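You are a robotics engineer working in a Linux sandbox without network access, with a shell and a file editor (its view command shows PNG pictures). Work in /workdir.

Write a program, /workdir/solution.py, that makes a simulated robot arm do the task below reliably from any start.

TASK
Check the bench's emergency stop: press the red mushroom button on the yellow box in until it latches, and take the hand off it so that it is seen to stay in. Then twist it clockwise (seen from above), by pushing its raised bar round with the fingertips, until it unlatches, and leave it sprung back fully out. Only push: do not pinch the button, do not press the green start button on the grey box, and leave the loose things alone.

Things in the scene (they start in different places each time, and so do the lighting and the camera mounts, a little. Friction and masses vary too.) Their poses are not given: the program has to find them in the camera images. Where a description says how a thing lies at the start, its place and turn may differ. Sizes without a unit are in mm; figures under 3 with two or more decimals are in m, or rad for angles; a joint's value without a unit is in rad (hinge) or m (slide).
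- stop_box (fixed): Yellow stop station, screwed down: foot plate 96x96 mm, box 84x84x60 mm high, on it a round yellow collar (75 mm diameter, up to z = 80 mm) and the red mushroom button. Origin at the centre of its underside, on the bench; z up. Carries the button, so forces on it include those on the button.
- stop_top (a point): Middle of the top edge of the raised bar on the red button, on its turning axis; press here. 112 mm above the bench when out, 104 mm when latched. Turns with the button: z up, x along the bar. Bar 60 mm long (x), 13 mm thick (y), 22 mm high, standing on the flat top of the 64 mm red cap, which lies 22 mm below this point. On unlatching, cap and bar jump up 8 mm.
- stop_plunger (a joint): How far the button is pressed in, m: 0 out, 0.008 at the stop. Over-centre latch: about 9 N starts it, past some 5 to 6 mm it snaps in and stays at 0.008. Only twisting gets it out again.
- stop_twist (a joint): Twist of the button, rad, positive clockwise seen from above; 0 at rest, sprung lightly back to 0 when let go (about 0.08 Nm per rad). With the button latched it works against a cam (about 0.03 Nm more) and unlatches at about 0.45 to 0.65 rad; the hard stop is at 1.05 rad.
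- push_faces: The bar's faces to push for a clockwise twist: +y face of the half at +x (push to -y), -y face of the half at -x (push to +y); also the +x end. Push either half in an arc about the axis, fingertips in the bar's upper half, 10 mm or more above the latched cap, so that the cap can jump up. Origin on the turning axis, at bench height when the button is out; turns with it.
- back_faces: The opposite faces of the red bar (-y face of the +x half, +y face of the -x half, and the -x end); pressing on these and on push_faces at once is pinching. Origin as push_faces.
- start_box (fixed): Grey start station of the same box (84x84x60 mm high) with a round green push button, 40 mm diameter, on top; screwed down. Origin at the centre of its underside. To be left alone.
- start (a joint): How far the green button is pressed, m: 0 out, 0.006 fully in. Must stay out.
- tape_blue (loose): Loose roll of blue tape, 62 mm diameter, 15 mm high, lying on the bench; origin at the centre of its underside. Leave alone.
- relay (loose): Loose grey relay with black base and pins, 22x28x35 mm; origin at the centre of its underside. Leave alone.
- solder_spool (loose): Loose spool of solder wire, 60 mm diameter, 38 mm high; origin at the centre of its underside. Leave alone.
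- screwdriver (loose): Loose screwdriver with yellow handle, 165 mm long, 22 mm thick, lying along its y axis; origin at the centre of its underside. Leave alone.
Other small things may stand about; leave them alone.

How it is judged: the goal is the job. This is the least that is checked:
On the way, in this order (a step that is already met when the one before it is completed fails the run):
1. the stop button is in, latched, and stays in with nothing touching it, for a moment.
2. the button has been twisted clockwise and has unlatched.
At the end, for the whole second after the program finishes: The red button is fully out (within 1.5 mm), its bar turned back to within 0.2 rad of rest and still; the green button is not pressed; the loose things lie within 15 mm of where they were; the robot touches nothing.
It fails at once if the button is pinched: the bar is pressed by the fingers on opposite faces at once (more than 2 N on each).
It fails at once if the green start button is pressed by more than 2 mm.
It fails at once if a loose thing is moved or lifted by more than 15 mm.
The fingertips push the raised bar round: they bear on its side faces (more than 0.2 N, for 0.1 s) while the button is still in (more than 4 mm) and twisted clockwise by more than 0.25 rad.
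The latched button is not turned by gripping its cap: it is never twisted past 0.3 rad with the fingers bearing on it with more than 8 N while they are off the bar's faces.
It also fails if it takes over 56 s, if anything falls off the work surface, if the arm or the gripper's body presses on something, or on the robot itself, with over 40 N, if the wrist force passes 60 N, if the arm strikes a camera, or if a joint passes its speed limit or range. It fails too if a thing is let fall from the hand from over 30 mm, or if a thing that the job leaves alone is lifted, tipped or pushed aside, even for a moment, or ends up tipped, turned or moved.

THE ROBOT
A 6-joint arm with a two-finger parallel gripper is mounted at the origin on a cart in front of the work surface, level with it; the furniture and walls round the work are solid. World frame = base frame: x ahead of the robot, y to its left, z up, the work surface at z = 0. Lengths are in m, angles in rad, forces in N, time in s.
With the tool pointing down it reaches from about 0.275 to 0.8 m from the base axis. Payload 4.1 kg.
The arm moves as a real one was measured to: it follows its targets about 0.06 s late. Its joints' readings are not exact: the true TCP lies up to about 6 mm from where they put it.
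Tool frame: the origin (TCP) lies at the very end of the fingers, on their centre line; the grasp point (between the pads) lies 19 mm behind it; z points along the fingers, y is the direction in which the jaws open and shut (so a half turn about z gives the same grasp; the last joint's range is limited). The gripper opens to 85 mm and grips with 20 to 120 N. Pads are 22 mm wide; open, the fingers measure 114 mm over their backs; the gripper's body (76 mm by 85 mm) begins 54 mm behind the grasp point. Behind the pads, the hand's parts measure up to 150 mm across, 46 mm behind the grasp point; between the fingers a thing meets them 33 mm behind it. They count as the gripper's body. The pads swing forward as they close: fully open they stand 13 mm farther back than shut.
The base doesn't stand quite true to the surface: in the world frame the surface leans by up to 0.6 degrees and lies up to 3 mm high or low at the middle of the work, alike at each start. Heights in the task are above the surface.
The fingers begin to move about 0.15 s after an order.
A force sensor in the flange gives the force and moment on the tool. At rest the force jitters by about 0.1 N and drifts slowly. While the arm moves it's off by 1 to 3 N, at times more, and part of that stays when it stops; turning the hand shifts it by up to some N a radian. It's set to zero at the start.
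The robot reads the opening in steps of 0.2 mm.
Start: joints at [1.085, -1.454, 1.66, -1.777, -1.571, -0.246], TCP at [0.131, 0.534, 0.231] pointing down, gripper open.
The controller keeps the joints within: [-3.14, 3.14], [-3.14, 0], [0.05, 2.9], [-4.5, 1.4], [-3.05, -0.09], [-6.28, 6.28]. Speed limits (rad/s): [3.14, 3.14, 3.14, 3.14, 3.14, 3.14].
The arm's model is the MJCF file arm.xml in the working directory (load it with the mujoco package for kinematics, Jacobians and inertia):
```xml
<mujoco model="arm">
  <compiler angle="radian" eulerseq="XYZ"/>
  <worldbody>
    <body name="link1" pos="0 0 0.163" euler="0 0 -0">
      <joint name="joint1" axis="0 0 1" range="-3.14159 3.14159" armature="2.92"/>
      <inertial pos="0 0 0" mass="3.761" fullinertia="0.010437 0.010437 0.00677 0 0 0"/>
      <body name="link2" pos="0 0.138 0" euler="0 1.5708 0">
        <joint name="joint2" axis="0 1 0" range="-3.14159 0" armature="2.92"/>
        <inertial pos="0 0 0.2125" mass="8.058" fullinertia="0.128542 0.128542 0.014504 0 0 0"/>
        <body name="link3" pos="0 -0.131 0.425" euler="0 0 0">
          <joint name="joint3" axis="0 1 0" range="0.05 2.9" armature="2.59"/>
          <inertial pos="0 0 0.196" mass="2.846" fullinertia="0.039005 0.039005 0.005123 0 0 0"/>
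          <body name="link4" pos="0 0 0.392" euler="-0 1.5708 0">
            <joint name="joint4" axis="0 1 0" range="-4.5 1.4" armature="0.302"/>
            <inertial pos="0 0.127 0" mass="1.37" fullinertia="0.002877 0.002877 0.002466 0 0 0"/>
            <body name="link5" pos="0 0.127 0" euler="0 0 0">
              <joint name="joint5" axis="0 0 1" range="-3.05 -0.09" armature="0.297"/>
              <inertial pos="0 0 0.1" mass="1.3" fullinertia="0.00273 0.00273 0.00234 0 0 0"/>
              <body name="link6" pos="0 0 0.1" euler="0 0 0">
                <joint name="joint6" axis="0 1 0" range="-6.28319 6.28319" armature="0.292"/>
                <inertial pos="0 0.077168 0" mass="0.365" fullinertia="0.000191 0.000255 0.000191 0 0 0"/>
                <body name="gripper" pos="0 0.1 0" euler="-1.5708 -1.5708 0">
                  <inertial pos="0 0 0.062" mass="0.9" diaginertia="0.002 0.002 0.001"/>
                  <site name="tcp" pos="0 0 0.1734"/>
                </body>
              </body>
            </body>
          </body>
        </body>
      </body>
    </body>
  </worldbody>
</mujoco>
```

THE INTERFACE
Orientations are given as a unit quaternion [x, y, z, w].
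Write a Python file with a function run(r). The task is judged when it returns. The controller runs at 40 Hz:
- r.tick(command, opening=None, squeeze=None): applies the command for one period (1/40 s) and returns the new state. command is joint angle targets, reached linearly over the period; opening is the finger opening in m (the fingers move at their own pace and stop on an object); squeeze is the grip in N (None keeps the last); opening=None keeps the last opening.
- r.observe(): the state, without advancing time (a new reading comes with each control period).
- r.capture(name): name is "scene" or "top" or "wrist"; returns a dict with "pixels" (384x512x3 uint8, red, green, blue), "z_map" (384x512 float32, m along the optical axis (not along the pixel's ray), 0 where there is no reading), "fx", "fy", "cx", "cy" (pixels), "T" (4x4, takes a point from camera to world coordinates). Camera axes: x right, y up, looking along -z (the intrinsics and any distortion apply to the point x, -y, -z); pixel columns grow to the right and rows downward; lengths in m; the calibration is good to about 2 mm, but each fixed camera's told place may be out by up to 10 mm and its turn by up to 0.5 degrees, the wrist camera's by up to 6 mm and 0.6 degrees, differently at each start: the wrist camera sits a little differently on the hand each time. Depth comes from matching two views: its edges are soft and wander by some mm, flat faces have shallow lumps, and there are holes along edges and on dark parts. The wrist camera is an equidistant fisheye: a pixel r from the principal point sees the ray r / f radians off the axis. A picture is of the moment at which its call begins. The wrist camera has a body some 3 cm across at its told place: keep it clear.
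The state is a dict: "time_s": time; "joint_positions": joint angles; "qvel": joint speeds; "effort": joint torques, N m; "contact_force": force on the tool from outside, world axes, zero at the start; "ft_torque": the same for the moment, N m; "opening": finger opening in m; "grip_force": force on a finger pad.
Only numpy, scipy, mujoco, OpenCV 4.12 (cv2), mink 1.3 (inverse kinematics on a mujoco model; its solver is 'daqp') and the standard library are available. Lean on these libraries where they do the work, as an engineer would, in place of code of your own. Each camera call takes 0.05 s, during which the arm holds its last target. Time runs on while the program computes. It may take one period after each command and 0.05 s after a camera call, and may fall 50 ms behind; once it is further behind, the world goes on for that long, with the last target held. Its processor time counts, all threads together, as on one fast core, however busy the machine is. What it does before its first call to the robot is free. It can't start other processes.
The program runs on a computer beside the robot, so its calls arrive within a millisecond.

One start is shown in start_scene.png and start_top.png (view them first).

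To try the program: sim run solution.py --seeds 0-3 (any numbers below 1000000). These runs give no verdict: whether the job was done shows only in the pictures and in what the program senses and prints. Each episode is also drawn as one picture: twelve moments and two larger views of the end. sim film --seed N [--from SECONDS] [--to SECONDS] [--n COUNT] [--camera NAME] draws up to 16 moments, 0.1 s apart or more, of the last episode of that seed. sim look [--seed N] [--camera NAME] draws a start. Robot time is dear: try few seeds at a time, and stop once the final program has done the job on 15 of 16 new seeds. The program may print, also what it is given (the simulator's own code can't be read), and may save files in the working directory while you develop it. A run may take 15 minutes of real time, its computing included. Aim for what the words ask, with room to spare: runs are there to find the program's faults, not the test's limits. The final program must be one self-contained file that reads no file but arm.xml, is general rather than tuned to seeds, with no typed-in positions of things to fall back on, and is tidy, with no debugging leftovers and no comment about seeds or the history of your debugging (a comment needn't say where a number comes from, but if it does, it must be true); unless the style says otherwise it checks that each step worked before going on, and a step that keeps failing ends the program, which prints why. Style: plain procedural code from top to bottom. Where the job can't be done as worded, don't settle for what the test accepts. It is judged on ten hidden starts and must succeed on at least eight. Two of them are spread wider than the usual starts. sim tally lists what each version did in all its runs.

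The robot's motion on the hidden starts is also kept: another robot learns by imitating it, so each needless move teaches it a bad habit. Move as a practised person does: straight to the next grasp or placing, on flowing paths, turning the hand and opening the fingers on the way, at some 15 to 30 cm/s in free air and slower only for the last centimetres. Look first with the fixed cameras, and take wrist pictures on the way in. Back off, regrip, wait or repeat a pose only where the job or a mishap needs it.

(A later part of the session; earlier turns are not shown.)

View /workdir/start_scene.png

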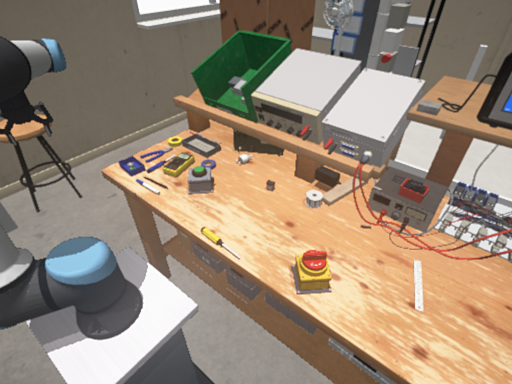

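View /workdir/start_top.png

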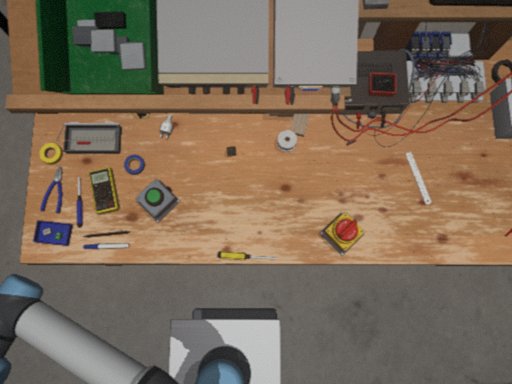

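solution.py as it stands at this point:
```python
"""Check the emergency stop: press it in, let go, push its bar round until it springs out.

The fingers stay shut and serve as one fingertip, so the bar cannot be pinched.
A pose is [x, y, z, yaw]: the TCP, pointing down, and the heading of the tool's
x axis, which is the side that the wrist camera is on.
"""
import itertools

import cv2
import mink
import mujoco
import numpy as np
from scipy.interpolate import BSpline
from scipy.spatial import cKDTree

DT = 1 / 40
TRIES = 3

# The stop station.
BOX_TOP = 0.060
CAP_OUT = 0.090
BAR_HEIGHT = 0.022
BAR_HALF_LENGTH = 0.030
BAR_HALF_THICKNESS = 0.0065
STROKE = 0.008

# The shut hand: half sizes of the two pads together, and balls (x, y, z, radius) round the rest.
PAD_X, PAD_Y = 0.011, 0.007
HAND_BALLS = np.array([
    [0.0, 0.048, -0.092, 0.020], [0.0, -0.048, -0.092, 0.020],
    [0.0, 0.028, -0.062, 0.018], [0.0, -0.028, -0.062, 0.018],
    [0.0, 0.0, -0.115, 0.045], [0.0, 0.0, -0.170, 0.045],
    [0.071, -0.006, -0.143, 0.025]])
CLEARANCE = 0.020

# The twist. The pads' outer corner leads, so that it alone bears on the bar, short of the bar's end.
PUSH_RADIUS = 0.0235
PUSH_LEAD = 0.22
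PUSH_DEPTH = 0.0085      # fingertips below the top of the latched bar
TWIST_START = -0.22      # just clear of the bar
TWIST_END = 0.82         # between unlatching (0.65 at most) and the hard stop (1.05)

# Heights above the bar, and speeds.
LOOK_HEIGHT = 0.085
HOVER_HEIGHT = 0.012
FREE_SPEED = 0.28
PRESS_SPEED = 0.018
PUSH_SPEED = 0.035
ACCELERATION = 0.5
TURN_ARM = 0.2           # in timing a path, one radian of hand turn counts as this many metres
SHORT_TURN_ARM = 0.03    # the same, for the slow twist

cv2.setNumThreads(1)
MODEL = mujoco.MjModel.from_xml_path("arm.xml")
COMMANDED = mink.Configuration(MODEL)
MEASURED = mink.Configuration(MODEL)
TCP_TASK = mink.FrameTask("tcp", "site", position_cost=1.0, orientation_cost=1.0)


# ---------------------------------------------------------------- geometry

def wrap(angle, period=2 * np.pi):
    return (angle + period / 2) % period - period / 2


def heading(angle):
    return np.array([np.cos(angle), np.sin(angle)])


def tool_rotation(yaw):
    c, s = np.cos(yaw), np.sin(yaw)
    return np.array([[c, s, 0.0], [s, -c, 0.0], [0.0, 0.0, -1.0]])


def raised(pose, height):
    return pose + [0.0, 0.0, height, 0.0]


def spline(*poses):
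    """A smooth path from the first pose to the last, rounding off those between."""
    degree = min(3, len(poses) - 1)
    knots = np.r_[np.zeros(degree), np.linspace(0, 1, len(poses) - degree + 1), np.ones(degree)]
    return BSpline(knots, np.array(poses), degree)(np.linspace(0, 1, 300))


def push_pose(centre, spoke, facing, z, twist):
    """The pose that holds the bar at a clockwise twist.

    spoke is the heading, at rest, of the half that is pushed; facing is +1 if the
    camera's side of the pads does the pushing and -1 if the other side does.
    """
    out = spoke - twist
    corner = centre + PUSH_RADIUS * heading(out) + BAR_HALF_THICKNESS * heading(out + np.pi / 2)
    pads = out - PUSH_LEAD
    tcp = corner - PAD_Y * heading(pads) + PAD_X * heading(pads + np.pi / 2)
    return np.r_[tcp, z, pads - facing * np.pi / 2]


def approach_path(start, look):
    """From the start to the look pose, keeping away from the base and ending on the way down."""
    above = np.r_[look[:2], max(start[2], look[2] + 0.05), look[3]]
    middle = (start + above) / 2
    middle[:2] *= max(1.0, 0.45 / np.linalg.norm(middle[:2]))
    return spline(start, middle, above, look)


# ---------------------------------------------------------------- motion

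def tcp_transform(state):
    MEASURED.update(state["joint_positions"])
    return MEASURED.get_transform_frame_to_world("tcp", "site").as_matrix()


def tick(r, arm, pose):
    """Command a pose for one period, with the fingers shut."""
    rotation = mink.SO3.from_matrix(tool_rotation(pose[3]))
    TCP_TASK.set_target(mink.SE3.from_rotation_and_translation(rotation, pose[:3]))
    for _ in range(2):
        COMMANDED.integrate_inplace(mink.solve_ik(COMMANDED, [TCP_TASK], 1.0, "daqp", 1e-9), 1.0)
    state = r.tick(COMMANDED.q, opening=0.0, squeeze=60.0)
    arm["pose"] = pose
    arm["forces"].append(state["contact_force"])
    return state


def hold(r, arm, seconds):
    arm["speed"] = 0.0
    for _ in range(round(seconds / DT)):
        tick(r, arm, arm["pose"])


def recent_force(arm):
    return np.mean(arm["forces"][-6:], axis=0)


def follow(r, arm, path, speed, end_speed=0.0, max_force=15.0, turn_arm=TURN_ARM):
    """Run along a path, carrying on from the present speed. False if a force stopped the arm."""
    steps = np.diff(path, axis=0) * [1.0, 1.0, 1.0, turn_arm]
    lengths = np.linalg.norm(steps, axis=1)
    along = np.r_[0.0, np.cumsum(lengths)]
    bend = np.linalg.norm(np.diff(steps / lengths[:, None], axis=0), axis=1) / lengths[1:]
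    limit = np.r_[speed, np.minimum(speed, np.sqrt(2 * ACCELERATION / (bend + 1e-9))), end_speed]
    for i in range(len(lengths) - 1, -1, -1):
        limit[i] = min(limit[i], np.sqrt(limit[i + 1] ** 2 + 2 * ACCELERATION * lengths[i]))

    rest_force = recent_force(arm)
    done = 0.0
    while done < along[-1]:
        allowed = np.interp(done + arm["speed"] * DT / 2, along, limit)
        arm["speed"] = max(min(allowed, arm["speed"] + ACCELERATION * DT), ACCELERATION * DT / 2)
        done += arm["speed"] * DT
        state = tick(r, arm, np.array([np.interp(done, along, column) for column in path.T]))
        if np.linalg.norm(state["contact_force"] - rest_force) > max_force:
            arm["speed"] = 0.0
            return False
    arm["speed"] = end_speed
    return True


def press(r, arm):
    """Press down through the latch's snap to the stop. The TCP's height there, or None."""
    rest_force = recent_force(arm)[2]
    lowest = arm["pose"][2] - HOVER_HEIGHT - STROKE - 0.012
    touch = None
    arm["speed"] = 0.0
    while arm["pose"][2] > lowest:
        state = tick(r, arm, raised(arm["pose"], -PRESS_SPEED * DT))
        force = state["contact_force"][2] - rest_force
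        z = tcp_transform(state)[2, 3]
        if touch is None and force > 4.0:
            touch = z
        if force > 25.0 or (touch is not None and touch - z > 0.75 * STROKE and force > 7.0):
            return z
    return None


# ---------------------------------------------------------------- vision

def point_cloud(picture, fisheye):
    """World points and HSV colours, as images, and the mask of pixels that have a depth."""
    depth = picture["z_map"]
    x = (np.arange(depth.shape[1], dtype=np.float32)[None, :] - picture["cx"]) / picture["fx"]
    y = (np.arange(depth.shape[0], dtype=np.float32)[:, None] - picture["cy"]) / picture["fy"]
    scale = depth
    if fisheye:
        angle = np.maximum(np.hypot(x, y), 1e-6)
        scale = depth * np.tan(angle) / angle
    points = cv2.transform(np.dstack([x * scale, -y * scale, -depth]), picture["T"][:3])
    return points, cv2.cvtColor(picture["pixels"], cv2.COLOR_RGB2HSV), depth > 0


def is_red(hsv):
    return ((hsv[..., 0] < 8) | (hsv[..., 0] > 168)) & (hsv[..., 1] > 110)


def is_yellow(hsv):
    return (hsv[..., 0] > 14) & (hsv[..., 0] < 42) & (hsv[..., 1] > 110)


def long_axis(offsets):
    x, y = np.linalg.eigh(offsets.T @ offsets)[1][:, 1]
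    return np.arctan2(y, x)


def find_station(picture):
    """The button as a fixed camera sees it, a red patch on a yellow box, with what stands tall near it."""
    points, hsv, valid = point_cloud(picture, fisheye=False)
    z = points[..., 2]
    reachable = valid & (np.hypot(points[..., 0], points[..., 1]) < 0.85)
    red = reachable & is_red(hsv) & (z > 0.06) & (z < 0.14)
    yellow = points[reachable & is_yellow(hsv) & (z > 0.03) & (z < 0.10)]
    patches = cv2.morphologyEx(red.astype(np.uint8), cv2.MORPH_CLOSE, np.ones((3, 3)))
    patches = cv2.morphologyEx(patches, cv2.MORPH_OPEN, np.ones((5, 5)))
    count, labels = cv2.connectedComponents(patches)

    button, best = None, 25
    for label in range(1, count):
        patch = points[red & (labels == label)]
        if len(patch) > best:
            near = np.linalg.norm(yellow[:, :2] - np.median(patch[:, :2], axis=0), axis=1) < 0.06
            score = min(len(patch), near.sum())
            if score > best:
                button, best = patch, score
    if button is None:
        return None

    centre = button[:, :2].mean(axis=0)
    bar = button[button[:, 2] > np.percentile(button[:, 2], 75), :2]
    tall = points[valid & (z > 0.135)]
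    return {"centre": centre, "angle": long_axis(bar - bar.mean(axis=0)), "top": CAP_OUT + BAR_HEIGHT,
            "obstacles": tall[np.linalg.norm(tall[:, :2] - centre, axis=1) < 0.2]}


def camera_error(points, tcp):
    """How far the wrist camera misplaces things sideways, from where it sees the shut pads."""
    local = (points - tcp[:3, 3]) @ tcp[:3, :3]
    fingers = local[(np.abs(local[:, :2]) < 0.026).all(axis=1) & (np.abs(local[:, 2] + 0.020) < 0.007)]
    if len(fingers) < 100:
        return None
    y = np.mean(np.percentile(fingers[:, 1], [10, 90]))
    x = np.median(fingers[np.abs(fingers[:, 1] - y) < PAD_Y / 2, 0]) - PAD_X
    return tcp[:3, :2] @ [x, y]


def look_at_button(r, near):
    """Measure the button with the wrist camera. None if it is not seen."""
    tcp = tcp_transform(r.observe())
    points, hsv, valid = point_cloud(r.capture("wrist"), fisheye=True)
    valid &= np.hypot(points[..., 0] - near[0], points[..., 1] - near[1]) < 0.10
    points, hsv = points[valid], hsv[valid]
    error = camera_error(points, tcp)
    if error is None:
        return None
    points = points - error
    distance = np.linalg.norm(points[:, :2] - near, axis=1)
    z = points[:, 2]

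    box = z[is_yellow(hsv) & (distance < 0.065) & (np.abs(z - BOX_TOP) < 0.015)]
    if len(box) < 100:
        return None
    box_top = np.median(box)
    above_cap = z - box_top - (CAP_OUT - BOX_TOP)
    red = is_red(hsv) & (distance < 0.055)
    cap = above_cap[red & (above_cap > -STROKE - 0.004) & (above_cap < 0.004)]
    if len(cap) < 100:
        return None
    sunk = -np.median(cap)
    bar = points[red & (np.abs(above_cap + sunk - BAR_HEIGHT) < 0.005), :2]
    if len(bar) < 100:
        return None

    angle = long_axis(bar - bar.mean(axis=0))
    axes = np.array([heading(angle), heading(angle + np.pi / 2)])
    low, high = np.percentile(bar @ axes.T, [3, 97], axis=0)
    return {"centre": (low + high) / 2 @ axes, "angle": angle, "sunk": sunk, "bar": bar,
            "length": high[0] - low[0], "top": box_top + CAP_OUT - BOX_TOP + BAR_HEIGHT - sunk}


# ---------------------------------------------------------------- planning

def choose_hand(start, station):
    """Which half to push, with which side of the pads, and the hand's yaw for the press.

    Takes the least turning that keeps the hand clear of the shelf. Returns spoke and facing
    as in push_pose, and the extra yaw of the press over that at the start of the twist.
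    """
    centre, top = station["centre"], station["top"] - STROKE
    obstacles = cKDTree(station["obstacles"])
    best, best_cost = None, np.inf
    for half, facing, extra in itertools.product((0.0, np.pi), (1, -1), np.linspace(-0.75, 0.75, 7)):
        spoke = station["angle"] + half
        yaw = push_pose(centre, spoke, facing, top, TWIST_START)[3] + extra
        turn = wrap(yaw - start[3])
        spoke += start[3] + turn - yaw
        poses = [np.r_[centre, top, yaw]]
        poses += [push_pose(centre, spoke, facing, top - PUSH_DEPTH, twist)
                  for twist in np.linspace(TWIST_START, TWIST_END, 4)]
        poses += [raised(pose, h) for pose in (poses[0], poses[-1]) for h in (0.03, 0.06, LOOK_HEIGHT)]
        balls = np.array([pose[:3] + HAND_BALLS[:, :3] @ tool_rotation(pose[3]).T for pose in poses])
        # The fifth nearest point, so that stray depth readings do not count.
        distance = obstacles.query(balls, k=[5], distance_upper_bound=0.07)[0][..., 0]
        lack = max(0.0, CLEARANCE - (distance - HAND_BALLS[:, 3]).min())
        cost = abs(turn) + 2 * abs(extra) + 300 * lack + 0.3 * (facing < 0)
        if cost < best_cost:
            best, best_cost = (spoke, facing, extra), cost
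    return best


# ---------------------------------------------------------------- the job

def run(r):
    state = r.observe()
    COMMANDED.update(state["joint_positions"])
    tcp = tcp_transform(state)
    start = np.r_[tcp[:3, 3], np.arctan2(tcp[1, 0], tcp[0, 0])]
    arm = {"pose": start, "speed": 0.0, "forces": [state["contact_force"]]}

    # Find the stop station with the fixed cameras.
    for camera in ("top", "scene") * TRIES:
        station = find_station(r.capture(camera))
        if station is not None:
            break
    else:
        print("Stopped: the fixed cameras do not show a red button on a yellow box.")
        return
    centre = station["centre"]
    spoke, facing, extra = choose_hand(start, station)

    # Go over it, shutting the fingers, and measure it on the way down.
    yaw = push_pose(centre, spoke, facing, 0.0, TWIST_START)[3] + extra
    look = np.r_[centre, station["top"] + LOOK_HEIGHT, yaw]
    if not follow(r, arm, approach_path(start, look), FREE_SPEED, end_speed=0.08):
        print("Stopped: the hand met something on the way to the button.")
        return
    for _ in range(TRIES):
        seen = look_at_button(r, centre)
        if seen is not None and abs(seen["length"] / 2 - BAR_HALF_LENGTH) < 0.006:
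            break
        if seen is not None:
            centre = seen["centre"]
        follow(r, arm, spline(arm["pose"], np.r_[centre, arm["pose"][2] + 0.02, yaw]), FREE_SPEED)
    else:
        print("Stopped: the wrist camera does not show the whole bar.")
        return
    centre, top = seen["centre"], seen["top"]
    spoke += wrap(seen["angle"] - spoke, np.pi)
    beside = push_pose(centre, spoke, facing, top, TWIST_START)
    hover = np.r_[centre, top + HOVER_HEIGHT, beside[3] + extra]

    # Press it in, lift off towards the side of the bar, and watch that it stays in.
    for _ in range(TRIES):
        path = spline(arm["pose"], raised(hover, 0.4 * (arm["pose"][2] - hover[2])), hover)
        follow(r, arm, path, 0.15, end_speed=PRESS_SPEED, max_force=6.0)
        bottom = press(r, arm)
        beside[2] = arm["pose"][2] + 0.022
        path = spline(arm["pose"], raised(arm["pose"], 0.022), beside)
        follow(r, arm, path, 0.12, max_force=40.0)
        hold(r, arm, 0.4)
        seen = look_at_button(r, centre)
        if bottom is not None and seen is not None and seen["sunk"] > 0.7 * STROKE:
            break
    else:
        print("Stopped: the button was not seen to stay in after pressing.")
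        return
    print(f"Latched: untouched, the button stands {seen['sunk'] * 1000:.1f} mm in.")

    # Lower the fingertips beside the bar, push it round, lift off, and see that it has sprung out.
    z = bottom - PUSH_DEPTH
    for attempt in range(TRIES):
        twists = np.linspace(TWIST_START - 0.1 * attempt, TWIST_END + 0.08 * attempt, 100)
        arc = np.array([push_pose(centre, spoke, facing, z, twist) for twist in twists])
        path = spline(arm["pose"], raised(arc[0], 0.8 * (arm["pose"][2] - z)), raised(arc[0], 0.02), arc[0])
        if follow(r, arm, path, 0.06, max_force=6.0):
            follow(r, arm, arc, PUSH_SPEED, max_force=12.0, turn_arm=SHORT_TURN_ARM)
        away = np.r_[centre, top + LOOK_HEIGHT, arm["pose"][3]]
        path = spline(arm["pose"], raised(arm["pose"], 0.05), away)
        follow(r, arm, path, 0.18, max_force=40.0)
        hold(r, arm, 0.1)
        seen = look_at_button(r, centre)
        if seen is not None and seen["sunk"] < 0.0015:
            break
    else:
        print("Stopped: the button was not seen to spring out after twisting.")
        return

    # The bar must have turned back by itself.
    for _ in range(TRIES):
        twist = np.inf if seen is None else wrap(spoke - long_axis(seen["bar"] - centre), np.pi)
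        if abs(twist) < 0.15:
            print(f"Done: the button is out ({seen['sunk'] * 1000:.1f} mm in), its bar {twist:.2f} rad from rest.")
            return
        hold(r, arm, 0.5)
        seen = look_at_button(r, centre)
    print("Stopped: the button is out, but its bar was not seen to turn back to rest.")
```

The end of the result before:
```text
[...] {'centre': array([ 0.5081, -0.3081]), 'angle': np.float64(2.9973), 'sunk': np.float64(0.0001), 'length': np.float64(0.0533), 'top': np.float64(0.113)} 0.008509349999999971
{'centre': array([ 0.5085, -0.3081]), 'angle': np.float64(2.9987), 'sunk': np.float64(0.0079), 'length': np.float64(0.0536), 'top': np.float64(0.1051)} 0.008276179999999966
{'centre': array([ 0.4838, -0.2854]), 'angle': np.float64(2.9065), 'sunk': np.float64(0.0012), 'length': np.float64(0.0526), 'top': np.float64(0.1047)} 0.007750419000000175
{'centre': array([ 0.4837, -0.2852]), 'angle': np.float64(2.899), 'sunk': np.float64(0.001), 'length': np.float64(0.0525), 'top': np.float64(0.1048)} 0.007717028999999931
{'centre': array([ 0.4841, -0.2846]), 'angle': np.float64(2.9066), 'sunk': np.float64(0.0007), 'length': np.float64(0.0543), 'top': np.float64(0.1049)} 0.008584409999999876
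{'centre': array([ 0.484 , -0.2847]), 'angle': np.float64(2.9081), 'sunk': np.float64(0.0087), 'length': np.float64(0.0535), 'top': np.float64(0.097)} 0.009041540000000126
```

```bash
cd /workdir; python - <<'E'
s=open('solution.py').read()
s=s.replace('''abs(seen["length"] / 2 - BAR_HALF_LENGTH) < 0.006:''','''seen["length"] > 0.75 * BAR_LENGTH:''').replace("BAR_HALF_LENGTH = 0.030","BAR_LENGTH = 0.060")
s=s.replace('''centre, top = seen["centre"], seen["top"]
''','''centre, top, cap_out = seen["centre"], seen["top"], seen["cap"]
''')
s=s.replace('''seen["sunk"] > 0.7 * STROKE''','''cap_out - seen["cap"] > 0.7 * STROKE''').replace('''seen["sunk"] < 0.0015''','''cap_out - seen["cap"] < 0.0015''')
s=s.replace('''{seen['sunk'] * 1000:.1f}''','''{(cap_out - seen['cap']) * 1000:.1f}''')
a=s.index("    box_top = np.median(box)");b=s.index("    if len(bar) < 100")
s=s[:a]+'''    box_top = np.median(box)
    red = is_red(hsv) & (distance < 0.055)
    cap = z[red & (np.abs(z - box_top - (CAP_OUT - BOX_TOP - STROKE / 2)) < STROKE)]
    if len(cap) < 100:
        return None
    cap_top = np.median(cap)
    bar = points[red & (np.abs(z - cap_top - BAR_HEIGHT) < 0.005), :2]
'''+s[b:]
s=s.replace('''"sunk": sunk, "bar": bar,
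            "length": high[0] - low[0], "top": box_top + CAP_OUT - BOX_TOP + BAR_HEIGHT - sunk}''','''"length": high[0] - low[0], "bar": bar,
            "top": cap_top + BAR_HEIGHT, "cap": cap_top - box_top}''')
s=s.replace('''"""Measure the button with the wrist camera. None if it is not seen."""''','''"""Measure the button with the wrist camera; "cap" is its height over the box. None if it is not seen."""''')
s=s.replace('''            print(f"Done: the button is out ({(cap_out - seen['cap']) * 1000:.1f} mm in), its bar {twist:.2f} rad from rest.")''','''            print(f"Done: the button is out again, its bar {twist:.2f} rad from rest.")''')
open('solution.py','w').write(s)
E
cat solution.py tail.py > dbg.py; sim run dbg.py --seeds 2-3
```

```text
seed 2: ran (9.97 s)
  peaks (forces smoothed over 0.04 s; joint_speed as a share of its limit): {'wrist_N': 10.57, 'joint_speed': 0.29}
  printed:
    [0.6168 0.1663] 2.546 [2.5457 1.     0.    ]
    2.7 {'centre': array([0.6086, 0.1645]), 'angle': np.float64(2.6057), 'length': np.float64(0.0529), 'top': np.float64(0.111), 'cap': np.float64(0.03)}
    5.6 {'centre': array([0.6079, 0.1658]), 'angle': np.float64(2.6117), 'length': np.float64(0.0534), 'top': np.float64(0.103), 'cap': np.float64(0.022)}
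    Latched: untouched, the button stands 7.9 mm in.
    8.62 {'centre': array([0.609, 0.163]), 'angle': np.float64(2.5722), 'length': np.float64(0.0516), 'top': np.float64(0.111), 'cap': np.float64(0.0301)}
    Done: the button is out again, its bar 0.04 rad from rest.
    data/r616_166.pkl
seed 3: ran (11.4 s)
  peaks (forces smoothed over 0.04 s; joint_speed as a share of its limit): {'wrist_N': 11.25, 'joint_speed': 0.28}
  printed:
    [ 0.5084 -0.3163] 2.891 [2.8913 1.     0.    ]
    3.85 {'centre': array([ 0.5075, -0.3082]), 'angle': np.float64(2.9933), 'length': np.float64(0.0524), 'top': np.float64(0.1131), 'cap': np.float64(0.0299)}
    7.0 {'centre': array([ 0.5073, -0.3076]), 'angle': np.float64(3.0006), 'length': np.float64(0.0535), 'top': np.float64(0.1048), 'cap': np.float64(0.0218)}
    Latched: untouched, the button stands 8.0 mm in.
    10.05 {'centre': array([ 0.5089, -0.3086]), 'angle': np.float64(2.9332), 'length': np.float64(0.0517), 'top': np.float64(0.1131), 'cap': np.float64(0.0299)}
    Done: the button is out again, its bar 0.06 rad from rest.
    data/r508_-316.pkl
seed 2 drawn, picture: /workdir/pics/film_10_2.png
seed 3 drawn, picture: /workdir/pics/film_10_3.png
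2 run
```

```bash
cd /workdir; cat > lg.py <<'E'
import pickle,sys,numpy as np,solution as S
np.set_printoptions(precision=3,suppress=True,linewidth=200)
d=pickle.load(open(sys.argv[1],'rb'));L=d['log'];c=d['seen'][0]['centre'];top=d['seen'][0]['top']
v=np.r_[0,np.linalg.norm(np.diff(L[:,1:4],axis=0),axis=1)/np.diff(L[:,0])]
for i in range(0,len(L),int(sys.argv[2])):
    print(f"{L[i,0]:.2f}",((L[i,1:4]-np.r_[c,top])*1000).round(1),f"{L[i,4]:.2f} v {v[i]:.3f}",L[i,5:8].round(1))
E
python lg.py data/r616_166.pkl 3; sim film --seed 2 --from 4.2 --to 8.8 --n 16 --camera wrist
```

View /workdir/pics/film_10_2.png

```text
0.07 [-477.9  369.7  120.3] 1.33 v 0.000 [-0.4  0.  -0. ]
0.15 [-477.   369.   120.3] 1.33 v 0.025 [-0.8  0.5 -0. ]
0.23 [-474.   366.7  120.4] 1.33 v 0.062 [-0.8  0.9  0.1]
0.30 [-468.7  362.7  120.6] 1.32 v 0.101 [-1.   0.4 -0.3]
0.38 [-461.2  357.   120.8] 1.32 v 0.138 [-1.   0.6 -1.1]
0.45 [-451.4  349.6  121.2] 1.31 v 0.176 [-0.5  0.2 -0.7]
0.53 [-439.4  340.6  121.5] 1.30 v 0.213 [-0.8  0.1 -0.1]
0.60 [-425.2  329.8  122. ] 1.29 v 0.250 [-1.3  0.7 -0.4]
0.68 [-409.1  317.6  122.5] 1.28 v 0.277 [-0.3  0.8 -0.6]
0.75 [-392.4  305.   123. ] 1.27 v 0.279 [ 0.1 -0.4 -0.5]
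0.82 [-375.7  292.4  123.5] 1.26 v 0.278 [0.3 0.1 0.9]
0.90 [-359.1  279.8  123.9] 1.24 v 0.278 [ 0.1 -0.7  0.4]
0.97 [-342.4  267.2  124.4] 1.23 v 0.279 [-0.3  0.3  1.6]
1.05 [-325.8  254.6  124.8] 1.22 v 0.278 [-0.  -0.5  0.1]
1.12 [-309.2  242.   125.1] 1.21 v 0.277 [-0.3 -0.2  0.3]
1.20 [-292.6  229.5  125.4] 1.20 v 0.278 [-1.2 -0.1 -0.3]
1.27 [-275.9  216.9  125.7] 1.18 v 0.278 [-0.9 -1.1  0.8]
1.35 [-259.3  204.3  125.9] 1.17 v 0.279 [-1.2 -0.3 -1.1]
1.43 [-242.7  191.7  126. ] 1.16 v 0.278 [-0.2 -1.1 -1.2]
1.50 [-226.1  179.1  126.1] 1.15 v 0.277 [ 0.3 -0.8 -0.8]
1.57 [-209.4  166.5  126.1] 1.13 v 0.279 [-0.7  0.7  0.2]
1.65 [-192.8  153.9  126. ] 1.12 v 0.278 [-0.5 -0.  -0.1]
1.73 [-176.2  141.3  125.7] 1.11 v 0.278 [-0.2 -1.  -0.8]
1.80 [-159.5  128.8  125.4] 1.10 v 0.278 [-0.6 -0.1 -0.1]
1.88 [-142.9  116.2  124.9] 1.09 v 0.279 [-0.4 -0.8  0.8]
1.95 [-126.3  103.6  124.2] 1.07 v 0.278 [-1.7 -0.1 -0.1]
2.02 [-109.7   91.   123.2] 1.06 v 0.277 [-0.8  0.6 -0.2]
2.10 [-93.1  78.5 122. ] 1.05 v 0.278 [ 0.  -0.1 -0.4]
2.17 [-76.5  65.9 120.4] 1.04 v 0.279 [-0.3  0.8  0. ]
2.25 [-59.9  53.4 118.4] 1.02 v 0.278 [-1.4 -0.8  0.3]
2.33 [-43.4  40.9 115.7] 1.01 v 0.278 [-0.1 -0.1 -0.2]
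2.40 [-27.9  29.1 112.2] 1.00 v 0.255 [-0.7 -0.3  0.5]
2.48 [-14.6  18.9 107.9] 0.99 v 0.217 [-0.4 -1.1 -0. ]
2.55 [ -3.8  10.8 102.8] 0.98 v 0.181 [-0.3 -1.   0.7]
2.62 [ 3.9  4.9 96.6] 0.98 v 0.142 [ 0.5 -1.4  0.7]
2.70 [ 7.7  1.9 89.5] 0.97 v 0.103 [ 0.3 -1.4  0. ]
2.83 [ 8.   1.5 83.2] 0.98 v 0.059 [-0.6 -0.5  1.3]
2.90 [ 6.5  1.3 75.1] 0.99 v 0.128 [-0.8  0.3  0.4]
2.98 [ 4.7  1.  64.4] 1.00 v 0.148 [ 0.  -0.8  0.6]
3.05 [ 3.1  0.6 53.4] 1.01 v 0.148 [-0.2 -1.2  0.6]
3.12 [ 1.7  0.4 42.3] 1.02 v 0.147 [-0.3 -0.5  0.1]
3.20 [ 0.7  0.2 31.4] 1.03 v 0.145 [-0.7 -0.7  0.1]
3.27 [ 0.1  0.  22.2] 1.03 v 0.109 [-0.3 -0.5 -1. ]
3.35 [-0.1 -0.  15.9] 1.03 v 0.072 [ 0.4 -0.9  0. ]
3.42 [-0.1 -0.  12.5] 1.03 v 0.031 [-0.  -0.7 -0.3]
3.50 [-0.1 -0.  11.3] 1.03 v 0.013 [-0.1 -0.6  0.6]
3.58 [ 0.  -0.  10.1] 1.03 v 0.016 [ 0.  -0.3  0.7]
3.65 [0.  0.  8.8] 1.03 v 0.018 [-0.2 -0.8  0.3]
3.73 [-0.  -0.   7.4] 1.03 v 0.019 [-0.5 -0.6  0.7]
3.80 [-0.  0.  6.] 1.03 v 0.019 [-0.1 -0.2  0.9]
3.88 [ 0.  -0.   4.8] 1.03 v 0.017 [-0.3 -0.2  0.6]
3.95 [ 0.  -0.   3.4] 1.03 v 0.018 [-0.  -0.2  0.7]
4.03 [0. 0. 2.] 1.03 v 0.018 [-0.1 -0.7  0. ]
4.10 [-0.  -0.   0.7] 1.03 v 0.017 [ 0.1 -0.8  0.3]
4.17 [ 0.4  0.  -0.1] 1.03 v 0.009 [-2.4 -0.8 12.3]
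4.25 [ 0.5  0.  -1.1] 1.03 v 0.018 [-2.2 -0.6  9.8]
4.33 [ 0.3  0.  -2.6] 1.03 v 0.021 [-1.2 -0.7  6.7]
4.40 [ 0.2  0.  -4.2] 1.03 v 0.020 [-0.9 -0.3  4.2]
4.47 [ 0.1  0.  -5.8] 1.03 v 0.020 [-0.7  0.1  2.2]
4.55 [ 0.  -0.  -7.3] 1.03 v 0.019 [ 0.  -0.2  0.4]
4.62 [ 0.4  0.  -8.1] 1.03 v 0.009 [-1.6 -0.6 12.9]
4.70 [ 0.1 -0.  -7.5] 1.03 v 0.016 [-0.1 -0.5 -0.2]
4.78 [-0.6 -0.2 -4.3] 1.03 v 0.061 [ 1.2 -0.3 -1.1]
4.85 [-2.5 -1.2  1.9] 1.03 v 0.101 [ 1.1  0.5 -0.8]
4.92 [-7.5 -3.8  8.3] 1.03 v 0.118 [-0.  -0.4  0.4]
5.00 [-14.3  -7.2  11.9] 1.03 v 0.107 [-0.7 -0.4 -0.9]
5.08 [-20.  -10.   12.9] 1.03 v 0.072 [-0.4 -0.5 -0.2]
5.15 [-23.1 -11.5  13. ] 1.03 v 0.034 [-0.9 -1.  -0.2]
5.22 [-23.9 -11.9  13. ] 1.03 v 0.007 [-0.4 -0.4 -0.1]
5.30 [-24.  -11.9  12.9] 1.03 v 0.001 [-0.  -0.2 -0. ]
5.38 [-23.9 -11.9  12.9] 1.03 v 0.002 [ 0.  -0.1  0.1]
5.45 [-24.  -11.9  12.9] 1.03 v 0.001 [ 0.2 -0.5  0.1]
5.53 [-23.9 -11.9  12.9] 1.03 v 0.001 [-0.3 -0.4  0.1]
5.60 [-23.9 -11.9  12.9] 1.03 v 0.002 [ 0.  -0.3  0.1]
5.72 [-23.9 -11.9  12.4] 1.03 v 0.013 [ 0.2 -0.4  1.1]
5.80 [-23.9 -11.9   9.6] 1.03 v 0.052 [ 0.  -0.5  0.7]
5.88 [-23.9 -11.9   5.1] 1.03 v 0.062 [-0.  -0.9  0.5]
5.95 [-23.9 -11.9   0.5] 1.03 v 0.060 [-0.5 -0.3 -0.1]
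6.03 [-24.  -11.9  -4. ] 1.03 v 0.059 [-0.1 -0.2  0.6]
6.10 [-24.  -11.9  -8.5] 1.03 v 0.061 [-0.3 -0.2  0.1]
6.17 [-24.  -11.9 -12.9] 1.03 v 0.057 [-0.  -0.1  0.3]
6.25 [-24.1 -11.9 -16. ] 1.03 v 0.031 [ 0.  -0.9 -0.5]
6.33 [-24.1 -11.8 -16.7] 1.03 v 0.006 [ 0.2 -0.8  0. ]
6.40 [-24.5 -10.8 -16.6] 0.98 v 0.019 [-0.7 -1.   0. ]
6.47 [-25.1  -9.1 -16.6] 0.92 v 0.023 [ 0.  -0.3  0.3]
6.55 [-25.7  -7.5 -16.6] 0.86 v 0.023 [ 0.4 -0.8 -0.2]
6.62 [-26.1  -5.8 -16.6] 0.79 v 0.023 [-0.5 -1.5  0.1]
6.70 [-26.5  -4.1 -16.6] 0.73 v 0.022 [-0.1 -1.2 -0.6]
6.78 [-26.7  -2.4 -16.6] 0.66 v 0.022 [-0.9 -1.6 -0. ]
6.85 [-26.8  -0.7 -16.6] 0.59 v 0.022 [-1.4 -3.   1.1]
6.92 [-26.8   1.  -16.6] 0.53 v 0.022 [-2.5 -3.3  3.1]
7.00 [-26.6   2.7 -16.5] 0.46 v 0.024 [-3.3 -3.7  4. ]
7.08 [-26.4   4.4 -16.3] 0.40 v 0.024 [-4.2 -3.3  4.3]
7.15 [-26.    6.2 -16.3] 0.33 v 0.024 [-3.9 -3.   5. ]
7.22 [-25.6   7.9 -16.3] 0.27 v 0.024 [-4.8 -2.9  4.3]
7.30 [-25.    9.6 -16.4] 0.20 v 0.024 [-4.4 -2.8  4.6]
7.38 [-24.3  11.2 -16.3] 0.14 v 0.023 [-5.1 -2.2  4.5]
7.45 [-23.5  12.8 -16.4] 0.07 v 0.024 [-4.9 -2.5  4. ]
7.53 [-22.7  14.1 -16.4] 0.02 v 0.017 [-4.  -1.6  4.4]
7.60 [-22.5  14.6 -16.3] -0.00 v 0.005 [-4.2 -1.7  3. ]
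7.67 [-22.6  14.6 -14.5] -0.00 v 0.036 [-3.1 -2.6 -2.7]
7.75 [-22.8  14.4 -10.2] -0.01 v 0.072 [-3.8 -1.5 -4.5]
7.83 [-22.4  14.2  -2.6] -0.01 v 0.118 [-3.1 -1.7 -0.6]
7.90 [-21.2  13.7   8.1] -0.01 v 0.155 [-2.7 -1.4 -0.9]
7.97 [-19.3  12.6  21. ] -0.01 v 0.180 [-1.9 -0.8  0.1]
8.05 [-16.7  10.9  34.3] -0.01 v 0.183 [-1.5 -0.1  0.4]
8.12 [-13.4   8.8  47.3] -0.00 v 0.180 [-1.1 -0.3  0.8]
8.20 [-9.6  6.4 59.7] -0.01 v 0.172 [-1.  -0.9  0.6]
8.28 [-5.9  4.  70.1] -0.01 v 0.137 [-1.5 -1.   0.4]
8.35 [-3.   2.1 77.6] -0.01 v 0.098 [-1.  -0.5  0.6]
8.43 [-1.   0.8 82.4] -0.01 v 0.059 [-0.4 -1.2  0.4]
8.50 [-0.   0.1 84.7] -0.01 v 0.021 [-0.8 -1.1 -0. ]
8.57 [ 0.1 -0.  85.1] -0.01 v 0.001 [-1.1 -0.7 -0.6]
picture: /workdir/pics/part_0_2.png
```

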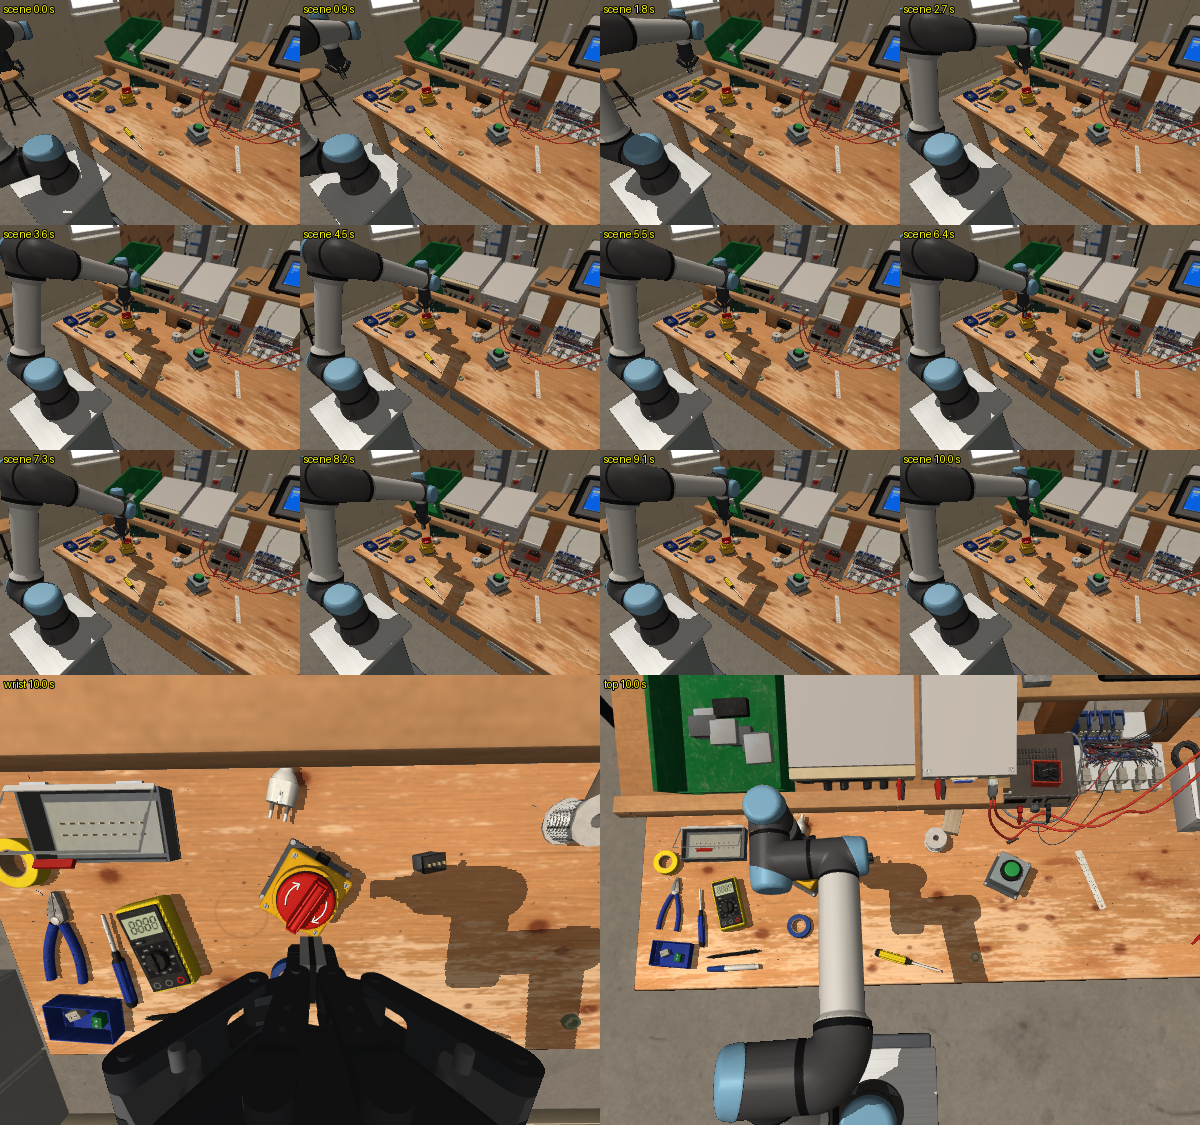

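View /workdir/pics/part_0_2.png

```bash
cd /workdir; python lg.py data/r508_-316.pkl 1 | awk '$1>7.6 && $1<9.5'
```

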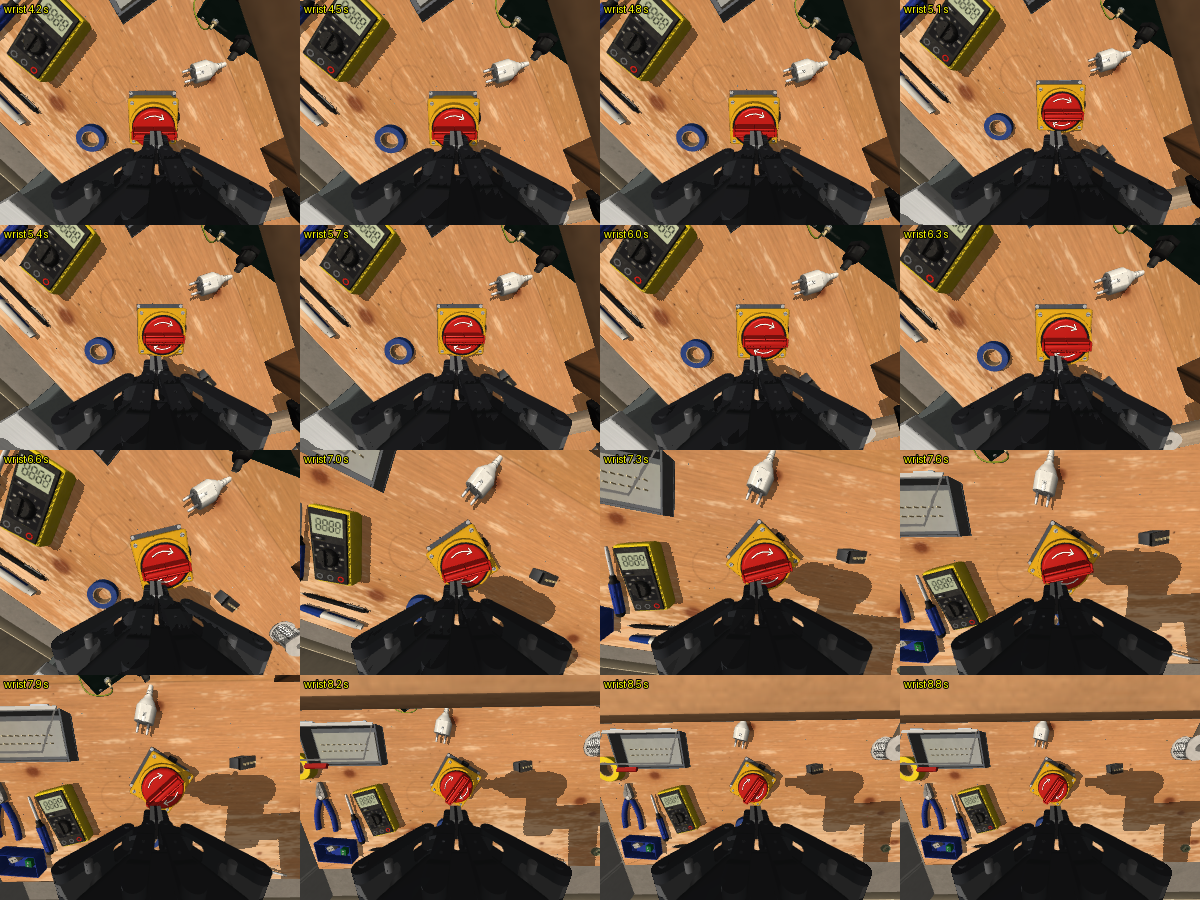

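```text
7.62 [-17.7 -20.1 -19.7] 1.42 v 0.040 [ 0.1 -0.  -1. ]
7.65 [-17.8 -20.  -20.5] 1.42 v 0.031 [-0.1 -0.3 -0.6]
7.67 [-17.8 -20.  -20.9] 1.42 v 0.019 [-0.1 -0.  -0.3]
7.70 [-17.8 -20.  -21.1] 1.42 v 0.008 [ 0.  -0.2 -0.2]
7.72 [-17.8 -20.  -21.2] 1.42 v 0.004 [ 0.1 -0.6 -0.1]
7.75 [-18.  -19.8 -21.2] 1.41 v 0.008 [ 0.1 -0.3 -0.2]
7.78 [-18.3 -19.6 -21.1] 1.39 v 0.015 [-0.2 -1.2 -0.5]
7.80 [-18.6 -19.2 -21.1] 1.37 v 0.021 [-0.3 -1.5  0. ]
7.83 [-19.  -18.8 -21.1] 1.35 v 0.024 [-0.3 -0.9  0.1]
7.85 [-19.5 -18.3 -21.1] 1.33 v 0.024 [-0.2 -1.1  0. ]
7.88 [-19.8 -17.9 -21.1] 1.31 v 0.023 [ 0.  -0.9  0.5]
7.90 [-20.2 -17.5 -21.1] 1.29 v 0.023 [-0.6 -0.7  0.7]
7.92 [-20.6 -17.  -21.1] 1.27 v 0.024 [-0.3 -0.5  0.3]
7.95 [-20.9 -16.6 -21. ] 1.24 v 0.023 [-0.2 -0.2  0.2]
7.97 [-21.3 -16.1 -21. ] 1.22 v 0.023 [-0.2  0.  -0.6]
8.00 [-21.7 -15.7 -21. ] 1.20 v 0.024 [-0.3 -0.4 -0.2]
8.03 [-22.  -15.2 -21. ] 1.18 v 0.023 [-0.2 -0.7  0.5]
8.05 [-22.3 -14.8 -21. ] 1.16 v 0.022 [ 0.5 -1.2 -0.2]
8.07 [-22.6 -14.3 -21. ] 1.13 v 0.023 [ 0.7 -1.2 -0.3]
8.10 [-22.9 -13.8 -21. ] 1.11 v 0.023 [ 0.6 -1.3 -0.5]
8.12 [-23.2 -13.3 -21. ] 1.09 v 0.023 [ 0.5 -2.  -0.1]
8.15 [-23.5 -12.8 -21. ] 1.07 v 0.023 [ 0.5 -1.9 -0.5]
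8.18 [-23.8 -12.3 -21. ] 1.05 v 0.022 [ 0.6 -2.6 -0.9]
8.20 [-24.  -11.9 -21. ] 1.03 v 0.022 [-0.2 -2.8 -0.8]
8.22 [-24.3 -11.4 -21. ] 1.00 v 0.022 [ 0.1 -2.5 -0.6]
8.25 [-24.5 -10.9 -20.9] 0.98 v 0.021 [-0.  -2.4 -0.2]
8.28 [-24.8 -10.4 -20.9] 0.96 v 0.023 [-0.6 -2.4  0.8]
8.30 [-25.   -9.9 -20.9] 0.94 v 0.022 [-0.5 -3.   1.9]
8.32 [-25.2  -9.3 -20.9] 0.92 v 0.022 [-0.2 -3.6  1.5]
8.35 [-25.4  -8.8 -20.8] 0.90 v 0.022 [ 0.1 -3.6  2.1]
8.38 [-25.5  -8.3 -20.8] 0.87 v 0.021 [-0.6 -4.1  2.6]
8.40 [-25.7  -7.8 -20.7] 0.85 v 0.022 [-1.1 -4.8  3.3]
8.43 [-25.9  -7.3 -20.7] 0.83 v 0.022 [-0.9 -4.8  3.6]
8.45 [-26.   -6.8 -20.7] 0.81 v 0.022 [-1.2 -4.2  3.5]
8.47 [-26.1  -6.2 -20.6] 0.79 v 0.023 [-1.2 -4.1  3.6]
8.50 [-26.3  -5.6 -20.6] 0.76 v 0.024 [-1.3 -4.   3.2]
8.53 [-26.4  -5.  -20.6] 0.74 v 0.023 [-1. -4.  3.]
8.55 [-26.5  -4.5 -20.6] 0.72 v 0.024 [-1.2 -4.1  2.9]
8.57 [-26.6  -3.9 -20.7] 0.70 v 0.024 [-1.  -3.8  3.1]
8.60 [-26.7  -3.3 -20.7] 0.68 v 0.023 [-1.6 -3.5  3.4]
8.62 [-26.7  -2.7 -20.7] 0.66 v 0.024 [-1.8 -3.5  3.3]
8.65 [-26.8  -2.1 -20.7] 0.63 v 0.024 [-1.7 -3.3  3.6]
8.68 [-26.8  -1.5 -20.7] 0.61 v 0.024 [-2.  -3.5  3.5]
8.70 [-26.8  -0.9 -20.7] 0.59 v 0.024 [-2.1 -3.4  3.2]
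8.72 [-26.8  -0.4 -20.7] 0.57 v 0.023 [-1.7 -3.4  2.7]
8.75 [-26.8   0.3 -20.7] 0.55 v 0.024 [-2.3 -3.3  2.8]
8.78 [-26.8   0.8 -20.7] 0.52 v 0.023 [-2.5 -3.   3. ]
8.80 [-26.8   1.4 -20.7] 0.50 v 0.024 [-2.7 -3.2  3.2]
8.82 [-26.7   2.  -20.8] 0.48 v 0.024 [-3.1 -3.2  2.7]
8.85 [-26.7   2.6 -20.7] 0.46 v 0.023 [-2.6 -3.3  3. ]
8.88 [-26.6   3.2 -20.7] 0.44 v 0.023 [-2.9 -3.7  3. ]
8.90 [-26.5   3.7 -20.7] 0.42 v 0.022 [-2.3 -3.3  2.6]
8.93 [-26.5   4.2 -20.8] 0.40 v 0.019 [-2.  -3.2  2.7]
8.95 [-26.4   4.5 -20.8] 0.39 v 0.013 [-2.1 -2.8  2.8]
8.97 [-26.4   4.7 -20.8] 0.39 v 0.006 [-1.5 -2.9  2.5]
9.00 [-26.4   4.8 -20.7] 0.38 v 0.007 [-1.3 -3.   1.7]
9.03 [-26.4   4.8 -20.3] 0.38 v 0.013 [-1.6 -2.7  1.6]
9.05 [-26.4   4.9 -19.7] 0.38 v 0.025 [-1.4 -2.6 -1.7]
9.07 [-26.5   4.9 -18.9] 0.38 v 0.032 [-1.1 -2.4 -3.7]
9.10 [-26.6   5.  -17.8] 0.38 v 0.046 [-0.9 -2.4 -3.7]
9.12 [-26.6   5.1 -16.3] 0.38 v 0.060 [-1.3 -2.9 -3.8]
9.15 [-26.5   5.1 -14.5] 0.38 v 0.073 [-1.4 -2.8 -3.7]
9.18 [-26.4   5.1 -12.3] 0.38 v 0.087 [-1.5 -2.5 -3.2]
9.20 [-26.3   5.   -9.7] 0.38 v 0.102 [-1.8 -2.4 -3.4]
9.22 [-26.1   5.   -6.8] 0.38 v 0.116 [-0.6 -1.3 -1.5]
9.25 [-25.7   5.   -3.6] 0.38 v 0.129 [-0.6 -1.2 -0.9]
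9.28 [-25.3   4.9  -0.1] 0.38 v 0.142 [-0.6 -1.3 -1.6]
9.30 [-24.8   4.8   3.7] 0.38 v 0.153 [-0.3 -1.2 -0.5]
9.32 [-24.2   4.8   7.8] 0.38 v 0.165 [-0.7 -1.8 -1.2]
9.35 [-23.5   4.6  12.1] 0.38 v 0.174 [-0.6 -0.8 -0.8]
9.38 [-22.7   4.4  16.5] 0.38 v 0.180 [-0.9 -0.6 -0.5]
9.40 [-21.8   4.2  21. ] 0.38 v 0.183 [-0.3 -1.1 -0.1]
9.43 [-20.9   4.   25.4] 0.38 v 0.181 [-0.9 -0.9 -0.2]
9.45 [-19.8   3.8  29.9] 0.38 v 0.183 [-0.6 -1.6  0.1]
9.47 [-18.7   3.6  34.2] 0.38 v 0.181 [-0.2 -1.6 -0.2]
```

```bash
cd /workdir; cat > tail2.py <<'E'

_tick=tick
_follow=follow
MON={'on':False,'n':0}
def follow(r,arm,path,speed,**k):
    if speed==PUSH_SPEED: MON['on']=True;MON['z']=arm['pose'][2]
    return _follow(r,arm,path,speed,**k)
def tick(r,arm,pose):
    s=_tick(r,arm,pose)
    if MON['on'] and pose[2]<MON['z']+.02:
        MON['n']+=1
        if MON['n']%3==0:
            T=tcp_transform(s);w=_look(r,MON['c']);b=w['bar']
            print('yaw %.2f z %.1f cap %.1f bar %.2f'%(np.arctan2(T[1,0],T[0,0]),(T[2,3]-MON['z'])*1e3,w['cap']*1e3,wrap(MON['a']-w['angle'],np.pi)),s['contact_force'].round(1))
    return s
_l2=_look
def _look(r,near):
    s=_l2(r,near);MON.setdefault('c',s['centre']);MON.setdefault('a',s['angle']);return s
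E
cat solution.py tail.py tail2.py > dbg2.py; sim run dbg2.py --seeds 15-15
```

```text
seed 15: ran (11.67 s)
  peaks (forces smoothed over 0.04 s; joint_speed as a share of its limit): {'wrist_N': 11.67, 'joint_speed': 0.26}
  printed:
    [ 0.5769 -0.0159] 1.827 [1.8266 1.     0.    ]
    3.15 {'centre': array([ 0.576 , -0.0206]), 'angle': np.float64(1.8469), 'length': np.float64(0.0524), 'top': np.float64(0.1151), 'cap': np.float64(0.0304)}
    6.28 {'centre': array([ 0.5774, -0.0199]), 'angle': np.float64(1.8605), 'length': np.float64(0.0542), 'top': np.float64(0.1066), 'cap': np.float64(0.0222)}
    Latched: untouched, the button stands 8.2 mm in.
    yaw 0.26 z -0.1 cap 22.3 bar -0.02 [ 0.1 -1.4  0.9]
    yaw 0.20 z -0.0 cap 22.3 bar -0.02 [ 0.6 -1.5 -0.1]
    yaw 0.14 z 0.0 cap 22.3 bar -0.02 [ 0.5 -2.2  0.9]
    yaw 0.07 z -0.0 cap 22.3 bar -0.02 [ 0.7 -2.   0.1]
    yaw 0.01 z 0.0 cap 22.4 bar -0.03 [ 0.3 -1.5  0.5]
    yaw -0.06 z -0.0 cap 22.3 bar 0.01 [-0.4 -2.5  0.5]
    yaw -0.12 z -0.0 cap 22.4 bar 0.05 [-0.6 -2.6  0.8]
    yaw -0.19 z -0.0 cap 22.4 bar 0.10 [-1.5 -3.   1.4]
    yaw -0.25 z -0.0 cap 22.5 bar 0.16 [-2.8 -1.6  2.4]
    yaw -0.32 z 0.0 cap 22.7 bar 0.21 [-4.  -1.6  4.4]
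    yaw -0.38 z 0.1 cap 23.3 bar 0.28 [-3.9 -1.9  4.1]
    yaw -0.45 z 0.1 cap 23.8 bar 0.34 [-3.7 -1.8  3.7]
    yaw -0.51 z 0.1 cap 24.4 bar 0.40 [-3.8 -1.9  3.8]
    yaw -0.58 z 0.1 cap 24.9 bar 0.47 [-3.6 -0.6  3.9]
    yaw -0.65 z 0.1 cap 25.5 bar 0.55 [-3.3 -1.5  3.9]
    yaw -0.71 z 0.1 cap 26.2 bar 0.60 [-3.6 -0.7  4. ]
    yaw -0.76 z 0.1 cap 26.7 bar 0.66 [-2.7 -1.   3.4]
    yaw -0.76 z 0.5 cap 27.1 bar 0.66 [-2.1 -0.9  1.6]
    yaw -0.76 z 3.2 cap 30.4 bar 0.65 [-1.9 -1.7 -3.2]
    yaw -0.76 z 8.8 cap 30.4 bar 0.65 [-2.4 -1.4 -3.8]
    10.32 {'centre': array([ 0.5766, -0.0209]), 'angle': np.float64(1.8047), 'length': np.float64(0.0519), 'top': np.float64(0.1152), 'cap': np.float64(0.0305)}
    Done: the button is out again, its bar 0.04 rad from rest.
    data/r576_-15.pkl
seed 15 drawn, picture: /workdir/pics/film_11_15.png
1 run
```

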